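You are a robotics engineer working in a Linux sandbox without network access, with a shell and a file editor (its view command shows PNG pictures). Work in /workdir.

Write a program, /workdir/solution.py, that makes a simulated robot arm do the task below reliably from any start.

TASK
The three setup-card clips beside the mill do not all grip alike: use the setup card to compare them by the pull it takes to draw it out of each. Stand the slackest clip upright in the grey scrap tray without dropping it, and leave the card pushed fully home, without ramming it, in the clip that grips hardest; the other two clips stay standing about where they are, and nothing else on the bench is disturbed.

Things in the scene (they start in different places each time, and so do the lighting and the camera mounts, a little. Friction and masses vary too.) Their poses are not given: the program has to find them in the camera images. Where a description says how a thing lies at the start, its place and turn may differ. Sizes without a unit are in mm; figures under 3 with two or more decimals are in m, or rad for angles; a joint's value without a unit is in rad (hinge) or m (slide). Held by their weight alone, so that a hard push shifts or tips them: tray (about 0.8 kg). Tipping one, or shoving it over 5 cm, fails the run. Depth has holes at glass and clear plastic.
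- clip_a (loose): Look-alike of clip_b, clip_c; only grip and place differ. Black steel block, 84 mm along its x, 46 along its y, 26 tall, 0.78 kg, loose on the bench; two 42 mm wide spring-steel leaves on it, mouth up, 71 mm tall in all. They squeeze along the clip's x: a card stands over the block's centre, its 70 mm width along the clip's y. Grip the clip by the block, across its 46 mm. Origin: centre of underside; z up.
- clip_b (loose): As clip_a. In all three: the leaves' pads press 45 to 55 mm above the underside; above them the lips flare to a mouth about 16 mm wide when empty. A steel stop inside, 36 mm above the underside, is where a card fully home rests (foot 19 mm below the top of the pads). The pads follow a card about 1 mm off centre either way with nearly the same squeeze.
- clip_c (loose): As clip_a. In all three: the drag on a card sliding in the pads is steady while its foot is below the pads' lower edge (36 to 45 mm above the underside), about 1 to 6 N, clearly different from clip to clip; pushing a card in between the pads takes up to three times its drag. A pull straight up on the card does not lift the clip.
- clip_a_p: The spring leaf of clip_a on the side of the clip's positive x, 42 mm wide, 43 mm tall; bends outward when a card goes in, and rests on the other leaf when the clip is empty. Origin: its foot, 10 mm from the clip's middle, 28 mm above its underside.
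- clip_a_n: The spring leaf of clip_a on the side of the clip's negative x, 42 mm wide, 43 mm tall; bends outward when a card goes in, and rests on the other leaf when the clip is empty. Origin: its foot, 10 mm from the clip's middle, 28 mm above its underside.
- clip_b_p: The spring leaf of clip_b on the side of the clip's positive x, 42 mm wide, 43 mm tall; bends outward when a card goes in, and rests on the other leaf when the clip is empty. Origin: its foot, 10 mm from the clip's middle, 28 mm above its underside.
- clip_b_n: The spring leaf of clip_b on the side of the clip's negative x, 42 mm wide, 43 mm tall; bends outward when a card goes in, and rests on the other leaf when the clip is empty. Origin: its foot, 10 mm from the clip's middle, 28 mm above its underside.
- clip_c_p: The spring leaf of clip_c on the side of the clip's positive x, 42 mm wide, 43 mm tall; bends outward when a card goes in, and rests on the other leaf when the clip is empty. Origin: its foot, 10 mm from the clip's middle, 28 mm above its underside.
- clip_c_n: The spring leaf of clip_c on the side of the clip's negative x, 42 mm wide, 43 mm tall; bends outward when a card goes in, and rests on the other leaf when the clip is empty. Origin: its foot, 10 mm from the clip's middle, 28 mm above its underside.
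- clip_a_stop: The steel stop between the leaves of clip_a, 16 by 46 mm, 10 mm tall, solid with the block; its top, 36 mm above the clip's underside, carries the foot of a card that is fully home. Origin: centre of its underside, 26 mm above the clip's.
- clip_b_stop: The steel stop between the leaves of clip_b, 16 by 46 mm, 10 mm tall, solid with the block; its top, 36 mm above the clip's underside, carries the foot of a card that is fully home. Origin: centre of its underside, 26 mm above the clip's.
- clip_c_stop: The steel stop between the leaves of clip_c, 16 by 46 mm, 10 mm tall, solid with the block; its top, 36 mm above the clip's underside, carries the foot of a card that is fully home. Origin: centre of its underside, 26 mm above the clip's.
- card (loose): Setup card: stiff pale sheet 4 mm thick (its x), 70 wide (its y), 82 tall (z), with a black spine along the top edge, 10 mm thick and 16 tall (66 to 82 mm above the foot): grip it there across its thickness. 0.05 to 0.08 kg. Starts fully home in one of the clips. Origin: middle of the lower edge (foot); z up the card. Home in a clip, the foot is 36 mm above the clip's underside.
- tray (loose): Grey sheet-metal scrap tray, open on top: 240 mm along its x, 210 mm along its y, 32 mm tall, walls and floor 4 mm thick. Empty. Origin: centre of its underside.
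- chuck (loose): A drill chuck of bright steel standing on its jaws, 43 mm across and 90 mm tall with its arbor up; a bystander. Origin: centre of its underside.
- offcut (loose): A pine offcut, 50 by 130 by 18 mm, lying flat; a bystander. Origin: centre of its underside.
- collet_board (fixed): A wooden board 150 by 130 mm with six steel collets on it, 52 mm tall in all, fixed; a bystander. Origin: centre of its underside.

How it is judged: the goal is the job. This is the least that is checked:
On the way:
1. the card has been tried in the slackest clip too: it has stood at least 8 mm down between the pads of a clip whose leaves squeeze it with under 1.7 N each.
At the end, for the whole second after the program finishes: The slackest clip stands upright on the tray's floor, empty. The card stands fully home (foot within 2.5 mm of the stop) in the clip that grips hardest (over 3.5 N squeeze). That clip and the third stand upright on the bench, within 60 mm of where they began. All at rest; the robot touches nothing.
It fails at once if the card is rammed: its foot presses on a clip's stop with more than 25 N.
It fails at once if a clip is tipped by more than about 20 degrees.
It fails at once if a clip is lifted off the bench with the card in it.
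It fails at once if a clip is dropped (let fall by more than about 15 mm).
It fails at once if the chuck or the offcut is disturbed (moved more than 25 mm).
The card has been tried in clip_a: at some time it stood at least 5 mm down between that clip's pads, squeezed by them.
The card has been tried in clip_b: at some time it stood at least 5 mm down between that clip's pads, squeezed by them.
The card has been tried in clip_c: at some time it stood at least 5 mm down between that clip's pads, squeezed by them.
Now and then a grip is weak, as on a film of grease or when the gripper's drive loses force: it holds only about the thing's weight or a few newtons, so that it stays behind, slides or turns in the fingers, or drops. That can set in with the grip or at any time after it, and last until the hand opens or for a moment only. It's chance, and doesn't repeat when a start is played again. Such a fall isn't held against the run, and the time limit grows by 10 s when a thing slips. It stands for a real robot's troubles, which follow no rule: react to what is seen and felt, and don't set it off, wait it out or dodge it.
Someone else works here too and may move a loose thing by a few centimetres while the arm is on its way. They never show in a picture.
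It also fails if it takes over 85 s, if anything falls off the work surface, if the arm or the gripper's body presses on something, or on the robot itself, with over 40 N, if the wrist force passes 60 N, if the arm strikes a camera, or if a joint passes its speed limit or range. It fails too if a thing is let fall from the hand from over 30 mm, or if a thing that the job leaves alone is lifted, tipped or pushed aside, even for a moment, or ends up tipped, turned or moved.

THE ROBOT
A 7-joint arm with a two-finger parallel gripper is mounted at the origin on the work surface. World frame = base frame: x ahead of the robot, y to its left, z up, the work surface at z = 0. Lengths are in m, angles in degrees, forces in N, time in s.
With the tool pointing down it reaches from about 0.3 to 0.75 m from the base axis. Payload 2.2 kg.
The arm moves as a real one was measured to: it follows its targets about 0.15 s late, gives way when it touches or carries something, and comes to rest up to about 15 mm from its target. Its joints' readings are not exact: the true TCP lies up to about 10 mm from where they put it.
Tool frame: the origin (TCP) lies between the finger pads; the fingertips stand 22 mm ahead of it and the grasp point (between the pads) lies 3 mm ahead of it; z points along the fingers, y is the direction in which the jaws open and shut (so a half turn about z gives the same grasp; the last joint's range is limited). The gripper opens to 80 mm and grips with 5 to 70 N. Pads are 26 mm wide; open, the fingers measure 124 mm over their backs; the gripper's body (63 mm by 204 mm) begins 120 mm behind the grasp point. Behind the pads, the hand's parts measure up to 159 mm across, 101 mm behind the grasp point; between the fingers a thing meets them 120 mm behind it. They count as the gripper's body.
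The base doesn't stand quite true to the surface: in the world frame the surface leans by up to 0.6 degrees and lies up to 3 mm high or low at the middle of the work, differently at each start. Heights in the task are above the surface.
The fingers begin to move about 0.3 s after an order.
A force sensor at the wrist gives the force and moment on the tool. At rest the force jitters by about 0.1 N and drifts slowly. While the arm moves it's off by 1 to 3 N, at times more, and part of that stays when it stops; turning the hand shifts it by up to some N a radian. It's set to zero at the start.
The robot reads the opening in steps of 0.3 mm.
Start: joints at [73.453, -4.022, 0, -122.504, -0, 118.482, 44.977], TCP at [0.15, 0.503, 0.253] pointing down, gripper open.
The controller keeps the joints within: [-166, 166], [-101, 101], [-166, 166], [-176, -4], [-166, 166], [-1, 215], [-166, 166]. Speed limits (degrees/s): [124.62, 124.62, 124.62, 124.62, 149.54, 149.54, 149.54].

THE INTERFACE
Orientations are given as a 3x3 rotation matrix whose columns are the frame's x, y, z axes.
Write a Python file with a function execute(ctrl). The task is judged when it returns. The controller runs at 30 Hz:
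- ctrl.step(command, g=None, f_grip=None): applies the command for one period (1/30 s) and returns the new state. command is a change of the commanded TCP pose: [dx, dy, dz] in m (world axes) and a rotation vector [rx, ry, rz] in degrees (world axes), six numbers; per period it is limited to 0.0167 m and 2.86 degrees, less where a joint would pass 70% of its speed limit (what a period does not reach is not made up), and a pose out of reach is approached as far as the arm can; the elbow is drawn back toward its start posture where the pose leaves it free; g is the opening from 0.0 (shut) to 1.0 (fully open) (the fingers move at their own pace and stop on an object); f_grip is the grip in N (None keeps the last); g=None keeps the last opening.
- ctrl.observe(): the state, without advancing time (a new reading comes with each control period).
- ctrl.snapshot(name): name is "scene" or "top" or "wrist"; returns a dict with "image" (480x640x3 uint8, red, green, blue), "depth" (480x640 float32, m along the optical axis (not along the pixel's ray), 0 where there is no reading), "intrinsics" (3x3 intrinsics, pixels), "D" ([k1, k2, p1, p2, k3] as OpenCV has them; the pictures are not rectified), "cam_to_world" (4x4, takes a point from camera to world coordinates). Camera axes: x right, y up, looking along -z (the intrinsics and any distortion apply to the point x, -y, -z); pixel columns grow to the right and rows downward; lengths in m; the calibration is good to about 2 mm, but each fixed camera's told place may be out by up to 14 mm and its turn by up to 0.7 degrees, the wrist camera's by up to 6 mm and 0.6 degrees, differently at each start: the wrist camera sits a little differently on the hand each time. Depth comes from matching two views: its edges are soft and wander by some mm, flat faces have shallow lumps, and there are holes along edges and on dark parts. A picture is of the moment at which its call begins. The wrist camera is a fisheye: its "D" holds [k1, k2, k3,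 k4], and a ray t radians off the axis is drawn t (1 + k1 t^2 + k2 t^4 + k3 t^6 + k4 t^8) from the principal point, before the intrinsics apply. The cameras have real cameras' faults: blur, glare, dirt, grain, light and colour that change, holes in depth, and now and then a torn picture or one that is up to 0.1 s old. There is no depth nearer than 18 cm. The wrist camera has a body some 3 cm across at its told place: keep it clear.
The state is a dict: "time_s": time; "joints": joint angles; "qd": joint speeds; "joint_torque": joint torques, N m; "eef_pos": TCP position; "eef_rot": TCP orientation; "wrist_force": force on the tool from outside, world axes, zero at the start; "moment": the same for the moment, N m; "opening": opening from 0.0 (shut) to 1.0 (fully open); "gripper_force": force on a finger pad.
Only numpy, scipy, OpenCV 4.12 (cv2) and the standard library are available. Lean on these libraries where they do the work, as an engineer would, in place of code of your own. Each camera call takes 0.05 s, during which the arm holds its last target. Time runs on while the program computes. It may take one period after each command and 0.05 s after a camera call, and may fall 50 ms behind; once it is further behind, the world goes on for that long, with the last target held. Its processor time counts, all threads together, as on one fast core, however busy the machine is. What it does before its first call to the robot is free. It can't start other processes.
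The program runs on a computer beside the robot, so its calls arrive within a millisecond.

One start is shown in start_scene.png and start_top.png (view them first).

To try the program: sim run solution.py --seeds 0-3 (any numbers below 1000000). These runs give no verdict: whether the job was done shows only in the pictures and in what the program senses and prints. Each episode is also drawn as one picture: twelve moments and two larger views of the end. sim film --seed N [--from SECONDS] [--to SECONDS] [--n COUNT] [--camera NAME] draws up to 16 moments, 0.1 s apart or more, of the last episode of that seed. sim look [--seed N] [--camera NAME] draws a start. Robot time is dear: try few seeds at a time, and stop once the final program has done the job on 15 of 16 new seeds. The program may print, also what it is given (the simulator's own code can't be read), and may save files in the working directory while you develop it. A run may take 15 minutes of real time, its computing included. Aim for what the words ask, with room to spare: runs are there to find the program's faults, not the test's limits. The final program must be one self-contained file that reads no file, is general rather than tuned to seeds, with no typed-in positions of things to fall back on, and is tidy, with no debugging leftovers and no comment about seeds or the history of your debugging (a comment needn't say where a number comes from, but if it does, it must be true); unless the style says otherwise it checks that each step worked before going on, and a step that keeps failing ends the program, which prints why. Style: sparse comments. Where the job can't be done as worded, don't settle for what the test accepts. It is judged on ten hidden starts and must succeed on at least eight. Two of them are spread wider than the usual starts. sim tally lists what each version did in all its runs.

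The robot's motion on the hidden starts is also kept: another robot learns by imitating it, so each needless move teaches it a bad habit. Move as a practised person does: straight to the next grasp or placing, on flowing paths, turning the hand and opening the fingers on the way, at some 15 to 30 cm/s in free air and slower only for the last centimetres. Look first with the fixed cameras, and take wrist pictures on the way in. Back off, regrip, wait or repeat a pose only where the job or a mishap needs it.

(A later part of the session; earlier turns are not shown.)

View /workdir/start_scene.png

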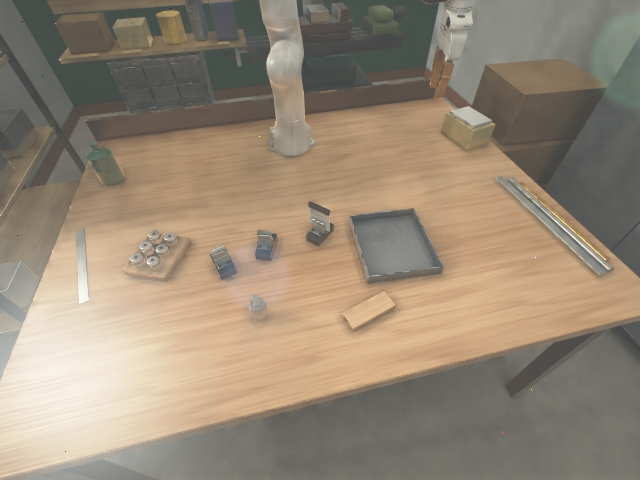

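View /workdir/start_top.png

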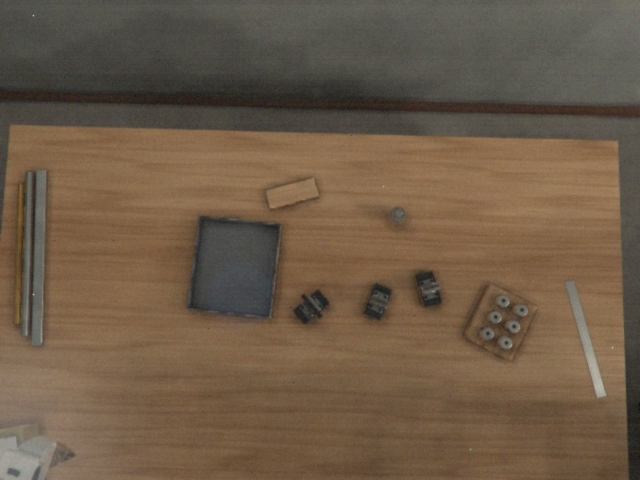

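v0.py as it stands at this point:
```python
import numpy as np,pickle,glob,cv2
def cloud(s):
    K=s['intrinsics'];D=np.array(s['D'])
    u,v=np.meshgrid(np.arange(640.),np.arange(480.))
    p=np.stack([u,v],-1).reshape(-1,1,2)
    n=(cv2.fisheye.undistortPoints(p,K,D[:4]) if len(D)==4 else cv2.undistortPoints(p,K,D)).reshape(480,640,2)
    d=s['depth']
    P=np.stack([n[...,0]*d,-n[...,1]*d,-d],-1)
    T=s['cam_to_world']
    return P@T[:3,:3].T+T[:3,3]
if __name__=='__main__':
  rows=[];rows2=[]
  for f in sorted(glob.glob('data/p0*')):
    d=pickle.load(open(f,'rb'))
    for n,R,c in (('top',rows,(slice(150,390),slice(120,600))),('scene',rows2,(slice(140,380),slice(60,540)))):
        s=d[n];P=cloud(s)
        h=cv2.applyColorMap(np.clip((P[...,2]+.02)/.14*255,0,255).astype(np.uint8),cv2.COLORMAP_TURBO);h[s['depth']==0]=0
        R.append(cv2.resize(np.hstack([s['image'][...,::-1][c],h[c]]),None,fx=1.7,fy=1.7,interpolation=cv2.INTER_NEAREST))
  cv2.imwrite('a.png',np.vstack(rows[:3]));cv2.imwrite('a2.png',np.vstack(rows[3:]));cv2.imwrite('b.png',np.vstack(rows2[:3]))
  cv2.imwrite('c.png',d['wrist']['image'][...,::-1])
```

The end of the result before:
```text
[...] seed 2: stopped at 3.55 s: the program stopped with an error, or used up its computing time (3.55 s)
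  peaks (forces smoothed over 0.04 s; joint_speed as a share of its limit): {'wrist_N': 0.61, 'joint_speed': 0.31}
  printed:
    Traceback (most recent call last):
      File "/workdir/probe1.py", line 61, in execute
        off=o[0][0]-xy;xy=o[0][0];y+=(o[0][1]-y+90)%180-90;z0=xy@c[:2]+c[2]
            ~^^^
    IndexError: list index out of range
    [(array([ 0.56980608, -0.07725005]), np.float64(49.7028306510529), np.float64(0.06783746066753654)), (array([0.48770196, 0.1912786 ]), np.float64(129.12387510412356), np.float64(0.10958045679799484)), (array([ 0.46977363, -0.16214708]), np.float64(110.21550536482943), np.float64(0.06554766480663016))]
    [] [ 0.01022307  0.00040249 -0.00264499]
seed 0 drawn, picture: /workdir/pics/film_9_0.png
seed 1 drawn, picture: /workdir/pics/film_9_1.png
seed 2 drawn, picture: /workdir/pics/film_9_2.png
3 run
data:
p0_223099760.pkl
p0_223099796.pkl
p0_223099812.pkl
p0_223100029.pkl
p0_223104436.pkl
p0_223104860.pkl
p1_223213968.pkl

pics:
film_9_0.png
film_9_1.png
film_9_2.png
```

```bash
cd /workdir; cat > v1.py <<'E'
import numpy as np,pickle,glob,cv2,sys
from v0 import cloud
def plot(series,fn,W=1600,h=170):
    ims=[]
    for name,t,ys in series:
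        im=np.full((h,W,3),255,np.uint8);ys=np.array(ys).reshape(len(t),-1);lo,hi=ys.min(),ys.max()+1e-9
        X=lambda t_:(t_-t[0])/(t[-1]-t[0])*(W-60)+55
        for s in range(int(t[0])+1,int(t[-1])+1): cv2.line(im,(int(X(s)),0),(int(X(s)),h),(225,225,225));cv2.putText(im,str(s),(int(X(s)),h-2),0,.35,(0,0,0))
        st=10**np.floor(np.log10((hi-lo)/2)); st*= 2 if (hi-lo)/st>10 else 1
        for v in np.arange(np.ceil(lo/st)*st,hi,st):
            y=int(h-10-(v-lo)/(hi-lo)*(h-20));cv2.line(im,(50,y),(W,y),(225,225,225));cv2.putText(im,'%.4g'%v,(0,y+3),0,.35,(0,0,0))
        for k in range(ys.shape[1]):
            cv2.polylines(im,[np.c_[X(t),h-10-(ys[:,k]-lo)/(hi-lo)*(h-20)].astype(np.int32)],False,[(0,0,255),(0,160,0),(255,0,0),(0,0,0)][k])
        cv2.putText(im,name,(60,12),0,.5,(0,0,0));im[-1]=0;ims.append(im)
    cv2.imwrite(fn,np.vstack(ims))
if __name__=='__main__':
    log,snaps=pickle.load(open(sorted(glob.glob('data/p1*'))[-1],'rb'))
    t=np.array([l[2]['time_s'] for l in log]);c=np.array([l[0] for l in log]);g=lambda k:np.array([l[2][k] for l in log])
    p=g('eef_pos');R=g('eef_rot');yaw=np.degrees(np.arctan2(R[:,1,0],R[:,0,0]))
    plot([('z',t,np.c_[c[:,2],p[:,2]]*1e3),('err',t,np.clip((p-c)*1e3,-15,15)),('rot',t,np.clip(np.c_[np.degrees(R[:,:2,2]),yaw-[l[1] for l in log]],-3,3)),('F',t,g('wrist_force')),('M',t,g('moment')),('open',t,g('opening')*80),('gf',t,g('gripper_force'))],'a.png')
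    ims=[]
    for tag,s,st in snaps:
        if len(s['D'])==4 and tag in('above','pre','grip','out','next'):
            P=cloud(s);h=cv2.applyColorMap(np.clip((P[...,2]+.02)/.14*255,0,255).astype(np.uint8),cv2.COLORMAP_TURBO);h[s['depth']==0]=0
            ims.append(cv2.resize(np.vstack([s['image'][140:420,180:460,::-1],h[140:420,180:460]]),None,fx=2,fy=2,interpolation=cv2.INTER_CUBIC))
    cv2.imwrite('b.png',np.hstack(ims[:3]));cv2.imwrite('c.png',np.hstack(ims[3:]))
E
python3 v1.py
```

View /workdir/a.png

View /workdir/b.png

View /workdir/c.png

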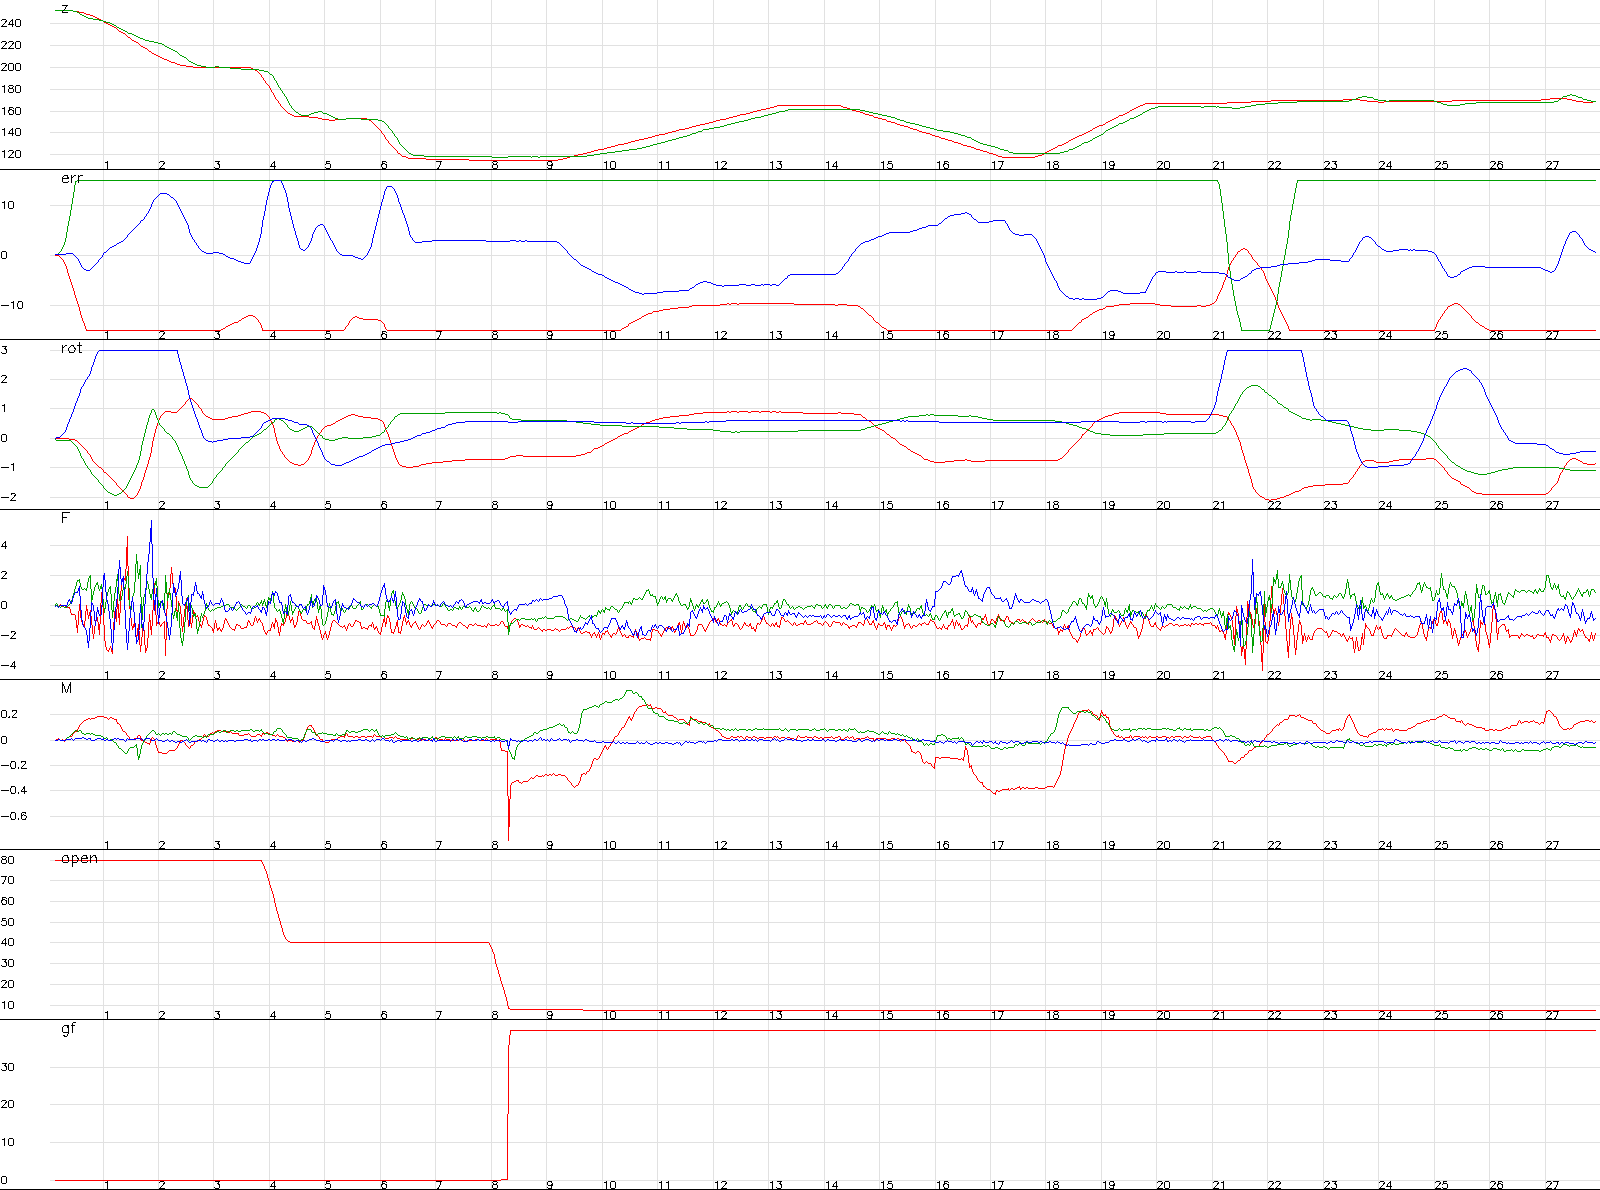

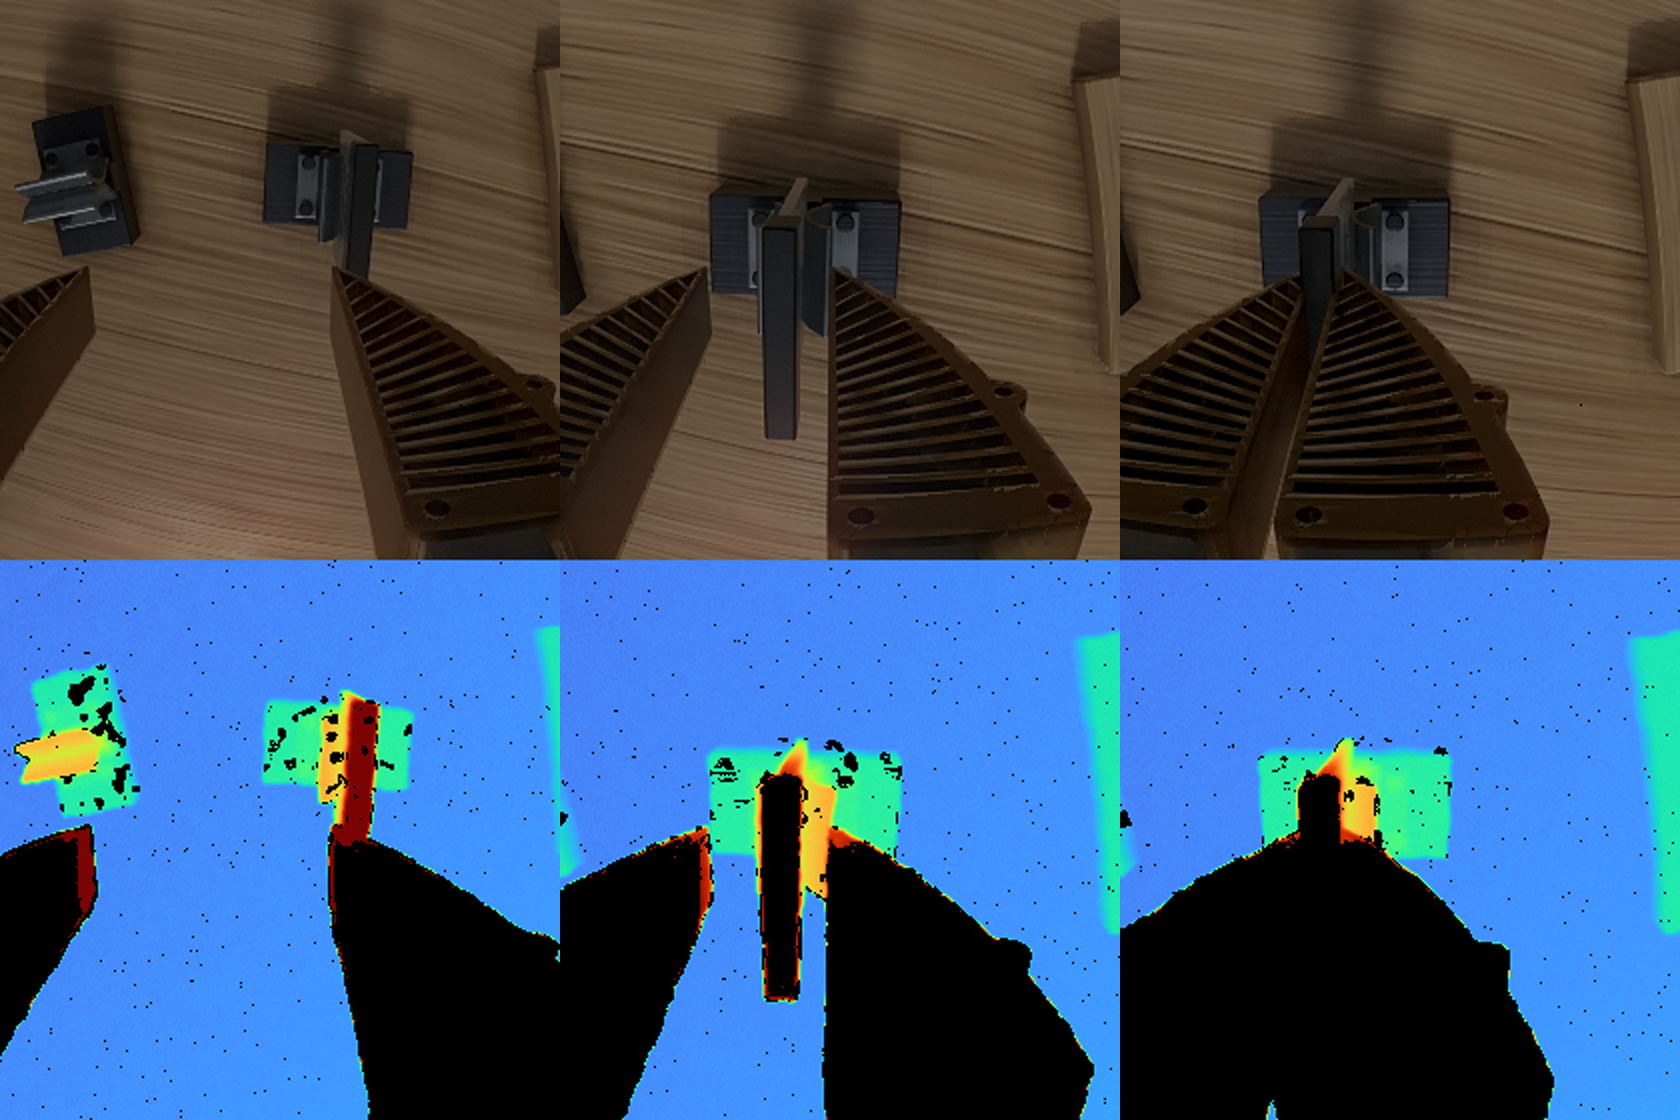

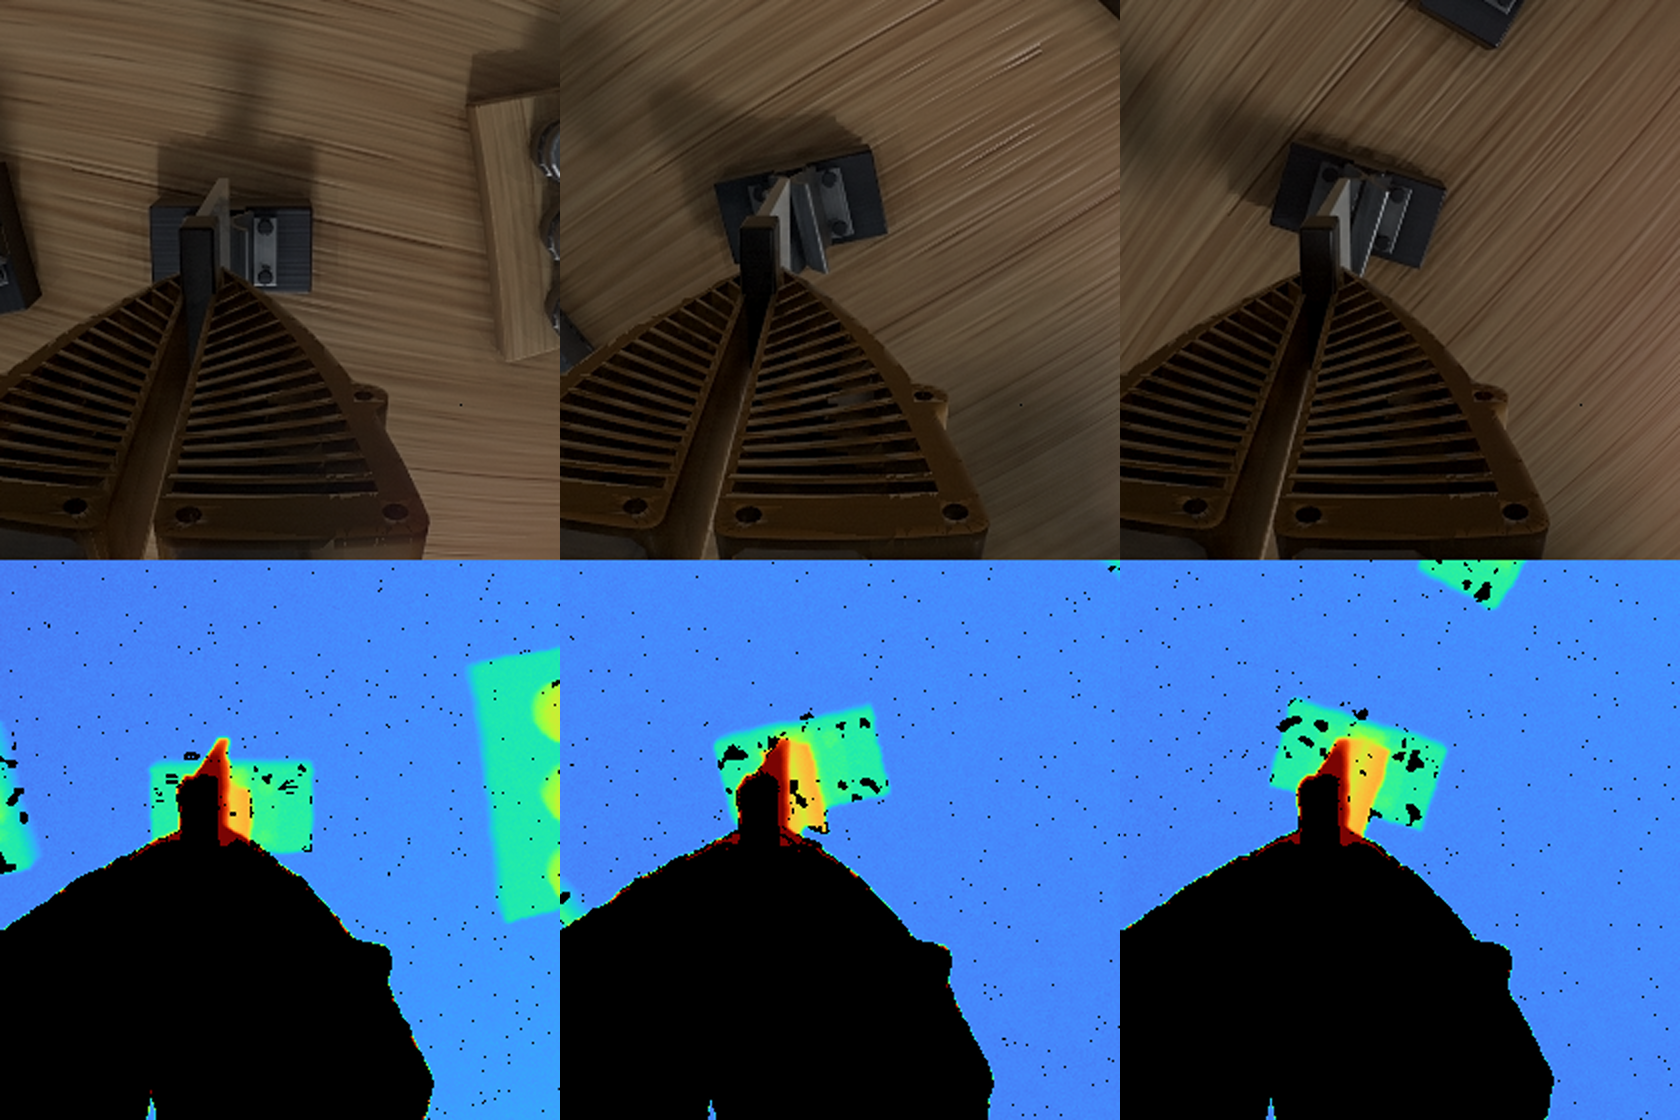

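```bash
cd /workdir; cat > kin.py <<'E'
import numpy as np
DH=[(0,.333,0),(0,0,-90),(0,.316,90),(.0825,0,90),(-.0825,.384,-90),(0,0,90),(.088,0,90)]
def fk(q):
    T=np.eye(4);Z=[];O=[]
    for (a,d,al),t in zip(DH,np.radians(q)):
        ca,sa=np.cos(np.radians(al)),np.sin(np.radians(al));c,s=np.cos(t),np.sin(t)
        T=T@np.array([[c,-s,0,a],[s*ca,c*ca,-sa,-d*sa],[s*sa,c*sa,ca,d*ca],[0,0,0,1]]);Z.append(T[:3,2]);O.append(T[:3,3])
    return T,np.array(Z),np.array(O)
def jac(q,p):
    T,Z,O=fk(q);return np.vstack([np.cross(Z,p-O).T,Z.T])
E
cat > v2.py <<'E'
import numpy as np,pickle,glob
from kin import *;from v1 import plot
from scipy.spatial.transform import Rotation as Rot
np.set_printoptions(precision=4,suppress=True)
log,snaps=pickle.load(open(sorted(glob.glob('data/p1*'))[-1],'rb'))
for i in (0,200,600):
    s=log[i][2];T,_,_=fk(s['joints']);print(T[:3,:3].T@(s['eef_pos']-T[:3,3]),Rot.from_matrix(T[:3,:3].T@s['eef_rot']).as_rotvec(degrees=True))
t=np.array([l[2]['time_s'] for l in log]);c=np.array([l[0] for l in log]);g=lambda k:np.array([l[2][k] for l in log])
d=np.diff(c,axis=0);n=np.linalg.norm(d,axis=1);lost=(d*(np.maximum(n-.0167,0)/np.maximum(n,1e-9))[:,None]).sum(0);print(lost,np.maximum(np.abs(d)-.0167,0).sum(0))
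def RR(y):
    c,s=np.cos(np.radians(y)),np.sin(np.radians(y));return np.array([[c,s,0],[s,-c,0],[0,0,-1]])
E=[]
for cp,cy,s in log:
    e=np.r_[cp-lost-s['eef_pos'],Rot.from_matrix(RR(cy)@s['eef_rot'].T).as_rotvec()]
    J=jac(s['joints'],s['eef_pos']);E.append(np.degrees(np.linalg.pinv(J)@e))
E=np.array(E);m=t>3
plot([('j%d err(red) qd*.15(green)'%(k+1),t[m],np.clip(np.c_[E[m,k],g('qd')[m,k]*.15],-2,2)) for k in range(7)],'a.png')
m=(t>7.5)&(t<21)
plot([('z',t[m],g('eef_pos')[m,2]*1e3),('xy',t[m],(g('eef_pos')[m,:2]-g('eef_pos')[m][0,:2])*1e3),('Fz',t[m],g('wrist_force')[m,2]),('Fxy',t[m],g('wrist_force')[m,:2]),('M',t[m],g('moment')[m]),('op',t[m],np.clip(g('opening')[m]*80,0,11)),('tq',t[m],(g('joint_torque')[m]-g('joint_torque')[m][0])[:,[1,3,5]])],'b.png')
for tag,s,st in snaps:
    if len(s['D'])==4:
        T=np.eye(4);T[:3,:3]=st['eef_rot'];T[:3,3]=st['eef_pos'];print(tag,(np.linalg.inv(T)@s['cam_to_world'])[:3].ravel())
E
python3 v2.py
```

View /workdir/a.png

View /workdir/b.png

```text
[-0.     -0.      0.2903] [  0.      -0.     -44.9772]
[-0.     -0.      0.2903] [  0.       0.     -44.9772]
[-0.     -0.      0.2903] [  0.       0.     -44.9772]
[ 0.0153 -0.025  -0.0018] [0. 0. 0.]
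start [-0.0006  0.9711  0.2388  0.0689  1.      0.0005  0.0006  0.0165  0.0005
  0.2388 -0.9711 -0.1633]
above [-0.0006  0.9711  0.2388  0.0689  1.      0.0004  0.0006  0.0165  0.0004
  0.2388 -0.9711 -0.1633]
hover [-0.0006  0.971   0.2389  0.0689  1.      0.0005  0.0006  0.0165  0.0005
  0.2389 -0.971  -0.1633]
pre [-0.0007  0.9711  0.2388  0.0689  1.      0.0006  0.0006  0.0165  0.0004
  0.2388 -0.9711 -0.1633]
grip [-0.0006  0.9711  0.2388  0.0689  1.      0.0005  0.0006  0.0165  0.0005
  0.2388 -0.9711 -0.1633]
out [-0.0006  0.9711  0.2388  0.069   1.      0.0004  0.0006  0.0164  0.0005
  0.2388 -0.9711 -0.1633]
in [-0.0006  0.9711  0.2388  0.0689  1.      0.0004  0.0006  0.0165  0.0005
  0.2388 -0.9711 -0.1633]
next [-0.0006  0.971   0.2391  0.0687  1.      0.0005  0.0005  0.0164  0.0003
  0.2391 -0.971  -0.1632]
next [-0.0006  0.9711  0.2389  0.0689  1.      0.0005  0.0006  0.0165  0.0004
  0.2389 -0.9711 -0.1633]
```

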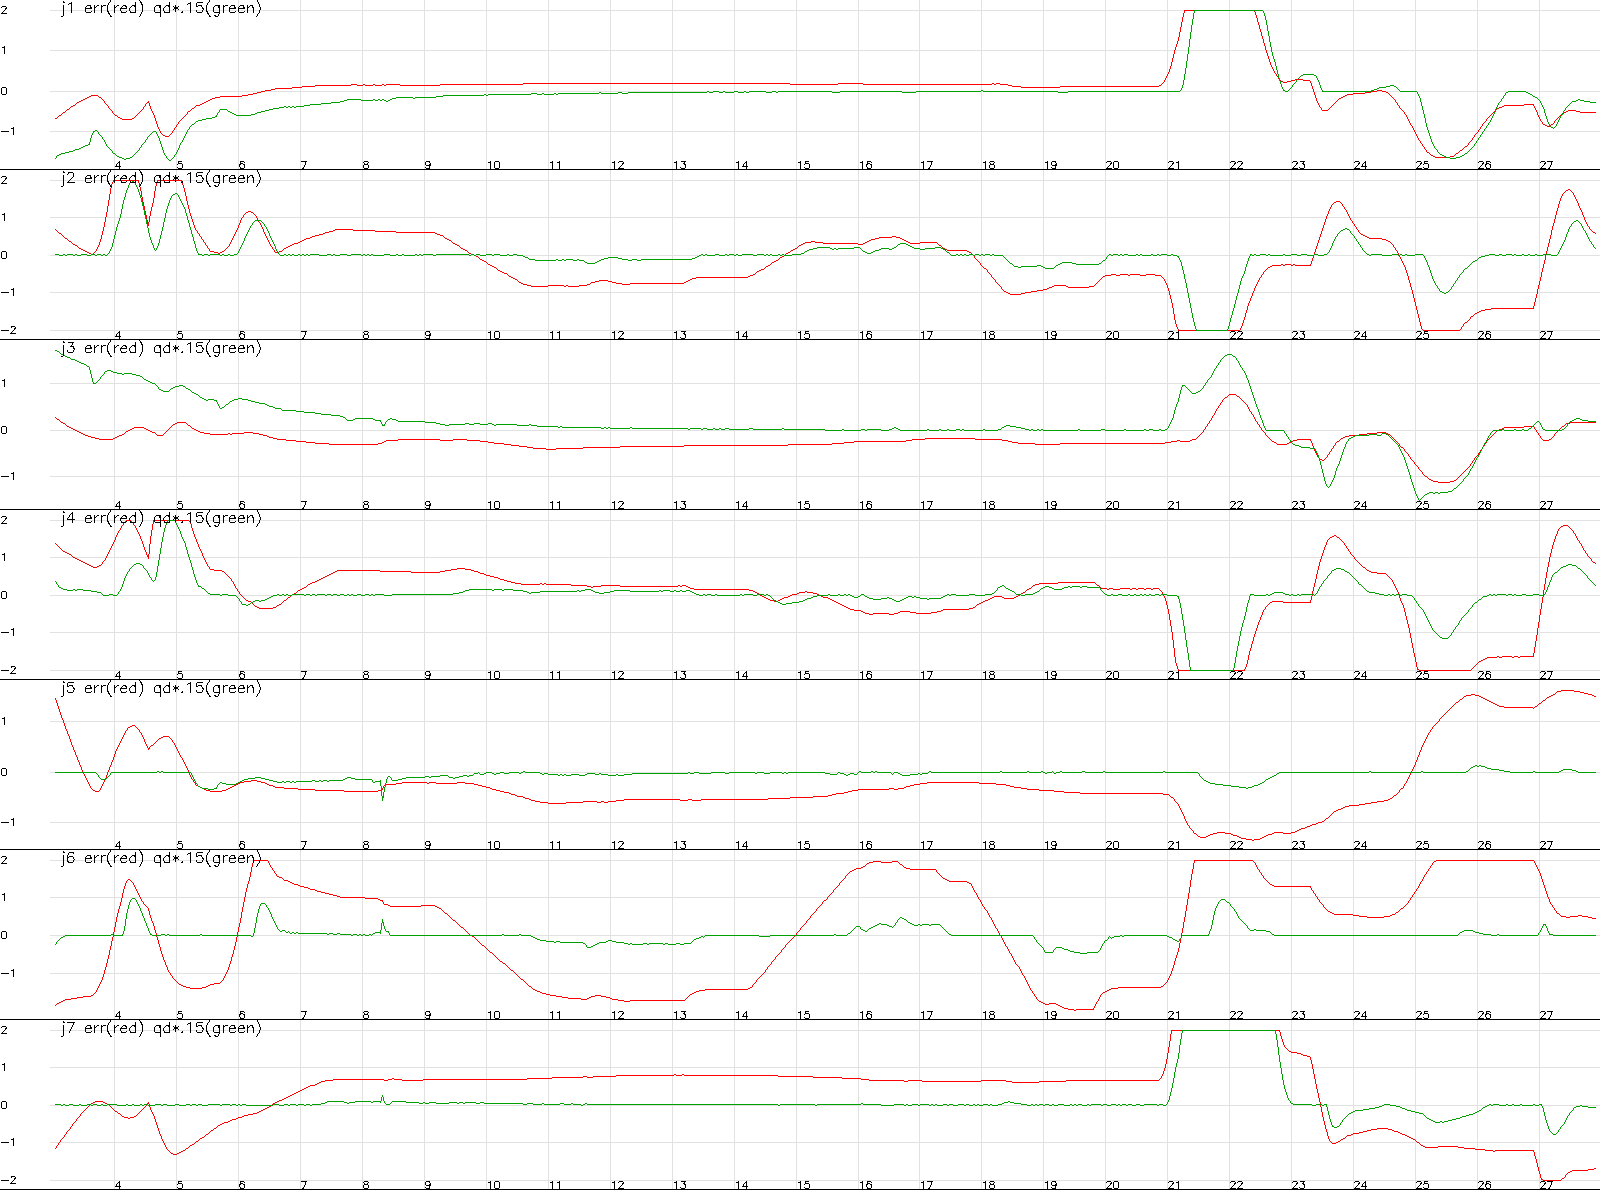

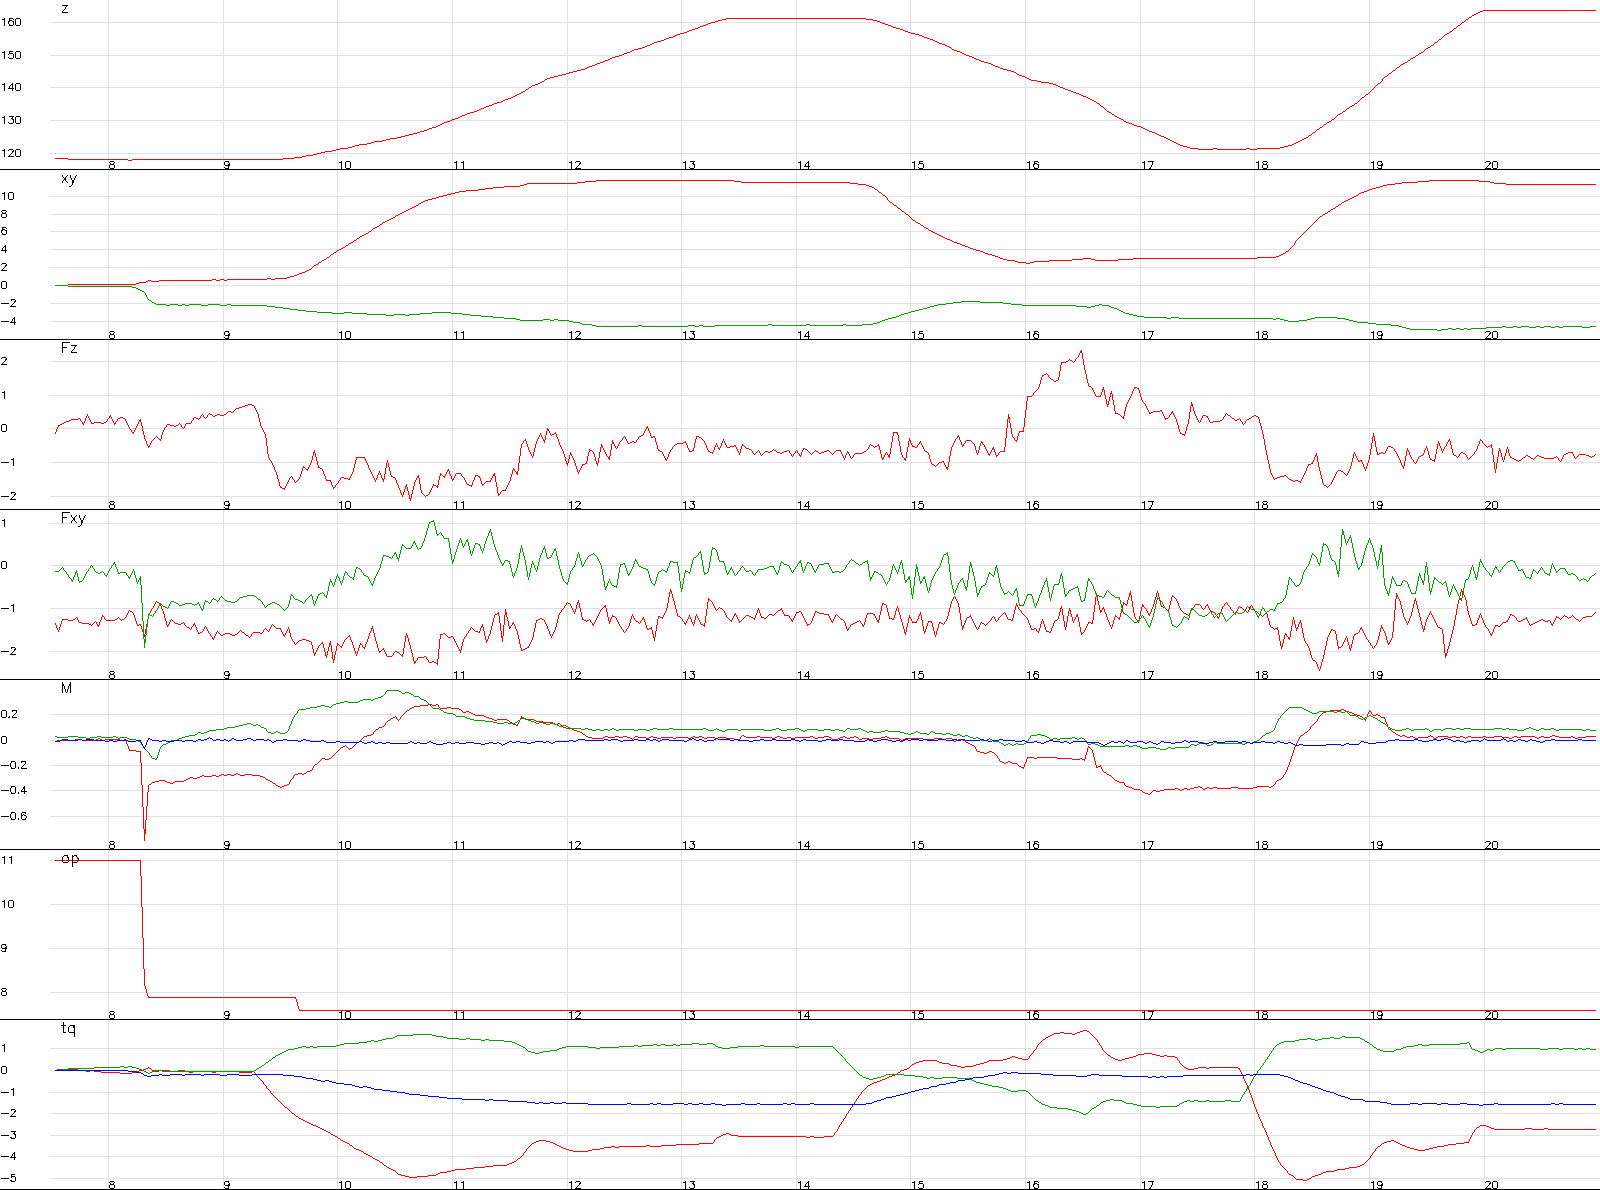

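```bash
cd /workdir; cat > ident.py <<'E'
import numpy as np,pickle,glob
from kin import *;from v1 import plot
from scipy.spatial.transform import Rotation as Rot
np.set_printoptions(precision=3,suppress=True,linewidth=160)
def frames(q):
    T=np.eye(4);Ts=[]
    for (a,d,al),t in zip(DH,np.radians(q)):
        ca,sa=np.cos(np.radians(al)),np.sin(np.radians(al));c,s=np.cos(t),np.sin(t)
        T=T@np.array([[c,-s,0,a],[s*ca,c*ca,-sa,-d*sa],[s*sa,c*sa,ca,d*ca],[0,0,0,1]]);Ts.append(T)
    return np.array(Ts)
RT=Rot.from_euler('z',-44.9772,degrees=True).as_matrix()
def tcp(q):
    T=frames(q)[-1];return T[:3,3]+.2903*T[:3,2],T[:3,:3]@RT
def RR(y):
    c,s=np.cos(np.radians(y)),np.sin(np.radians(y));return np.array([[c,s,0],[s,-c,0],[0,0,-1]])
q0=np.array([73.453,-4.022,0,-122.504,0,118.482,44.977])
def ikstep(q,p,R,al):
    for it in range(3):
        pp,Rr=tcp(q);J=jac(q,pp);Ji=np.linalg.pinv(J)
        e=np.r_[p-pp,Rot.from_matrix(R@Rr.T).as_rotvec()]
        q=q+np.degrees(Ji@e)+(al*(np.eye(7)-Ji@J)@(q0-q) if it==0 else 0)
    return q
def greg(q):
    F=frames(q);Y=np.zeros((7,28));g=np.array([0,0,9.81])
    for i in range(7):
        for j in range(i+1):
            z=F[j,:3,2]
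            Y[j,4*i]=np.cross(z,F[i,:3,3]-F[j,:3,3])@g
            for k in range(3):Y[j,4*i+1+k]=np.cross(z,F[i,:3,k])@g
    return Y
if __name__=='__main__':
  log,snaps=pickle.load(open(sorted(glob.glob('data/p1*'))[-1],'rb'))
  t=np.array([l[2]['time_s'] for l in log]);c=np.array([l[0] for l in log]);g=lambda k:np.array([l[2][k] for l in log])
  Q=g('joints');QD=np.radians(g('qd'));TQ=g('joint_torque');G=[greg(q) for q in Q]
  def qc(al):
    q=q0.copy();p,_=tcp(q);prev=log[0][0];out=[]
    for cp,cy,s in log:
        d=cp-prev;prev=cp;n=np.linalg.norm(d);p=p+d*min(1,.016667/max(n,1e-9));q=ikstep(q,p,RR(cy),al);out.append(q)
    return np.array(out)
  for al in (.01,.015,.02,.025,.03,.04):
    C=qc(al);print(al,np.abs(C-Q)[t>4].mean(0))
  best=None
  for al in (.015,.02,.025):
   C=qc(al)
   for off in (.107,.2903):
    for dl in (0,1,2,3):
      A=[];b=[]
      for i in range(120,len(t)):
        F=frames(Q[i])[-1];J=jac(Q[i],F[:3,3]+off*F[:3,2]);e=np.radians(C[i-dl]-Q[i]);v=QD[i]
        A.append(np.c_[np.diag(e),J[:3].T@J[:3]@e,J[3:].T@J[3:]@e,-np.diag(v),-J[:3].T@J[:3]@v,-J[3:].T@J[3:]@v,G[i]]);b.append(TQ[i])
      A=np.vstack(A);b=np.hstack(b);x=np.linalg.lstsq(A,b,rcond=1e-7)[0];r=(A@x-b).std()
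      print(al,off,dl,'%.3f'%r,x[:18].round(1))
E
python3 ident.py
```

```text
0.01 [25.019  2.606 27.783  1.008 12.09   1.567  7.405]
0.015 [24.847  2.502 27.548  0.993 11.859  1.512  7.259]
0.02 [24.804  2.459 27.481  0.987 11.768  1.49   7.197]
0.025 [24.796  2.437 27.461  0.984 11.726  1.481  7.165]
0.03 [24.799  2.424 27.457  0.982 11.703  1.476  7.146]
0.04 [24.812  2.41  27.464  0.98  11.683  1.472  7.124]
0.015 0.107 0 0.426 [ -0.6  61.9   1.5  20.1   3.   41.3  -1.  251.8   1.5   0.5   9.5   0.5   6.3   3.9  -0.6   0.5  20.7  -1.7]
0.015 0.107 1 0.420 [ -0.5  67.7   1.5  19.9   2.7  43.3  -1.1 271.4   1.1   0.6   9.6   0.2   6.    4.1  -0.3   0.5  14.6  -1.7]
0.015 0.107 2 0.426 [ -0.5  72.6   1.6  18.    2.1  45.2  -1.  275.5   2.4   0.6   8.8  -0.1   5.2   3.7  -0.5   0.5   5.9  -1.5]
0.015 0.107 3 0.440 [ -0.5  76.    1.7  14.4   1.3  47.3  -0.9 266.7   4.7   0.6   7.   -0.4   4.    2.9  -1.    0.5  -3.6  -1.2]
0.015 0.2903 0 0.438 [ -1.2  74.1   2.7  10.9   3.3  48.8  -1.6 202.3  -4.   -0.2  10.4   2.5   5.1  -0.5   2.5  -0.4  11.7  -1.3]
0.015 0.2903 1 0.434 [ -1.1  81.2   2.8  10.1   2.5  51.2  -1.5 205.7  -2.6  -0.1  10.4   2.1   5.   -1.4   2.5  -0.3   5.5  -0.9]
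0.015 0.2903 2 0.439 [ -1.1  86.3   2.9   7.9   1.6  53.5  -1.3 201.   -0.   -0.1   9.2   1.6   4.4  -2.4   2.2  -0.2  -1.3  -0.4]
0.015 0.2903 3 0.449 [ -1.1  88.9   2.9   4.5   0.8  55.6  -1.2 192.6   2.5  -0.3   6.8   0.8   3.6  -3.1   1.3  -0.2  -7.5  -0.1]
0.02 0.107 0 0.452 [ -0.7  64.9   1.4  18.7   3.6  42.1  -1.2 230.3  -1.3  -0.2   9.1  -0.5   6.2   6.5  -0.9   0.3  19.3  -2.1]
0.02 0.107 1 0.448 [ -0.7  71.6   1.4  17.7   3.4  44.2  -1.3 242.9  -1.3  -0.1   9.3  -0.8   5.7   6.5  -0.8   0.3  13.1  -2. ]
0.02 0.107 2 0.455 [ -0.6  77.6   1.5  14.8   2.8  46.4  -1.2 240.2   0.4  -0.1   8.6  -1.1   4.6   5.9  -0.9   0.4   4.8  -1.6]
0.02 0.107 3 0.468 [ -0.7  81.7   1.6  10.3   2.   48.9  -1.  226.5   3.1  -0.2   6.9  -1.4   3.3   5.   -1.4   0.4  -3.7  -1.2]
0.02 0.2903 0 0.459 [ -1.2  77.2   2.5  10.5   3.7  48.8  -1.8 184.4  -6.6  -0.4  10.4   2.    5.3   2.    1.9  -0.5  10.2  -1.7]
0.02 0.2903 1 0.457 [ -1.2  85.    2.6   9.2   3.1  51.2  -1.7 184.   -4.9  -0.3  10.5   1.6   4.9   0.9   1.9  -0.4   4.2  -1.2]
0.02 0.2903 2 0.461 [ -1.2  91.    2.6   6.4   2.2  53.6  -1.5 176.   -2.1  -0.4   9.4   1.1   4.1  -0.2   1.5  -0.3  -2.1  -0.7]
0.02 0.2903 3 0.470 [ -1.2  94.2   2.7   2.5   1.5  55.8  -1.3 165.6   0.7  -0.6   7.    0.3   3.2  -1.    0.8  -0.2  -7.6  -0.3]
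0.025 0.107 0 0.468 [ -0.8  66.1   1.3  18.4   3.8  42.8  -1.4 217.3  -2.9  -0.6   8.7  -1.1   6.3   7.6  -1.1   0.3  18.4  -2.3]
0.025 0.107 1 0.466 [ -0.7  73.3   1.3  17.    3.6  45.   -1.4 225.9  -2.7  -0.5   8.9  -1.4   5.6   7.7  -1.    0.3  12.2  -2.1]
0.025 0.107 2 0.473 [ -0.7  79.9   1.4  13.6   3.   47.4  -1.2 219.5  -0.7  -0.5   8.3  -1.6   4.5   7.   -1.1   0.3   4.1  -1.7]
0.025 0.107 3 0.485 [ -0.8  84.6   1.6   8.7   2.3  50.1  -1.1 203.    2.3  -0.6   6.5  -2.    3.1   5.9  -1.5   0.4  -3.8  -1.3]
0.025 0.2903 0 0.472 [ -1.3  78.4   2.4  10.8   3.9  48.9  -1.9 174.   -8.1  -0.6  10.1   1.6   5.5   3.2   1.5  -0.5   9.4  -1.9]
0.025 0.2903 1 0.471 [ -1.3  86.6   2.4   9.4   3.3  51.4  -1.8 171.4  -6.2  -0.5  10.2   1.3   5.    2.1   1.5  -0.4   3.5  -1.4]
0.025 0.2903 2 0.475 [ -1.2  93.    2.5   6.3   2.5  53.9  -1.6 161.7  -3.2  -0.5   9.2   0.8   4.2   1.    1.2  -0.3  -2.6  -0.8]
0.025 0.2903 3 0.484 [ -1.2  96.6   2.5   2.    1.7  56.2  -1.4 150.   -0.3  -0.7   6.9   0.    3.1   0.1   0.5  -0.2  -7.7  -0.4]
```

```bash
cd /workdir; cat > id2.py <<'E'
from ident import *
log,snaps=pickle.load(open(sorted(glob.glob('data/p1*'))[-1],'rb'))
for i in range(0,len(log),20): print(i,log[i][2]['joints'].round(1))
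E
python3 id2.py
```

```text
0 [  73.5   -4.     0.  -122.6    0.   118.5   45. ]
20 [  71.6   -6.3   -2.2 -126.2   -0.   118.5   44.8]
40 [  53.   -24.8  -16.6 -145.1   -7.8  118.5   37. ]
60 [  29.9  -13.2  -35.1 -135.3   -8.9  125.1   20.3]
80 [  14.7   12.8  -34.4 -112.1    7.1  124.     8.9]
100 [   7.2   13.7  -27.1 -110.1    7.3  123.     8.9]
120 [   0.8   15.2  -21.2 -109.6    7.1  123.1    8.9]
140 [  -5.2   20.1  -16.6 -105.8    7.1  124.8    8.9]
160 [ -10.    23.7  -12.9 -101.     6.6  124.8    8.9]
180 [ -12.7   24.5  -10.  -101.4    5.6  124.8    8.9]
200 [ -14.7   26.3   -7.7 -101.7    4.8  126.5    8.9]
220 [ -16.2   26.3   -6.1 -101.7    4.1  126.7    9. ]
240 [ -17.2   26.3   -5.  -101.7    3.4  126.9    9.4]
260 [ -18.    26.3   -4.1 -101.6    2.7  127.     9.8]
280 [ -18.6   26.3   -3.5 -101.5    2.3  127.    10. ]
300 [ -19.1   26.3   -2.9 -100.9    2.1  127.    10.2]
320 [ -19.4   25.9   -2.5 -100.5    2.1  126.8   10.3]
340 [ -19.6   25.3   -2.2 -100.     1.9  125.9   10.4]
360 [-19.9  24.7  -2.  -99.6   1.7 125.   10.5]
380 [-20.   24.2  -1.9 -99.1   1.6 124.   10.5]
400 [-20.1  23.9  -1.7 -98.9   1.5 123.4  10.6]
420 [-20.2  23.9  -1.6 -98.9   1.5 123.4  10.6]
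440 [-20.3  23.9  -1.6 -99.5   1.4 123.4  10.6]
460 [-20.3  24.5  -1.5 -99.7   1.3 123.4  10.7]
480 [-20.4  25.1  -1.5 -99.9   1.3 124.1  10.7]
500 [ -20.4   26.1   -1.5 -100.4    1.2  125.5   10.7]
520 [ -20.4   26.5   -1.5 -100.6    1.1  126.2   10.7]
540 [ -20.4   26.5   -1.4 -100.3    1.1  126.2   10.8]
560 [-20.4  25.1  -1.3 -99.9   1.1 125.7  10.9]
580 [-20.5  24.   -1.3 -99.    1.1 123.8  10.9]
600 [-20.5  23.7  -1.3 -98.8   1.1 123.1  10.9]
620 [-20.5  23.7  -1.2 -98.8   1.1 123.1  11.1]
640 [ -12.1   16.4    2.7 -108.9    0.9  123.2   35. ]
660 [   4.7   10.7    8.6 -116.8   -0.4  125.8   81.1]
680 [   8.6   10.7    8.6 -116.7   -0.7  126.    91.6]
700 [   9.5   11.1    5.5 -115.6   -0.7  126.    91.1]
720 [   9.6   12.5    4.6 -114.2   -0.7  126.    90.2]
740 [   9.3   12.4    1.  -114.7   -0.7  126.    89.7]
760 [   2.6    9.3   -4.6 -118.7   -0.7  126.1   87.9]
780 [  -0.6    9.1   -5.8 -119.    -0.4  126.3   87.6]
800 [  -1.6    9.1   -5.6 -118.9   -0.4  126.5   87.1]
820 [  -3.4   11.3   -5.  -116.    -0.3  126.5   85.8]
```

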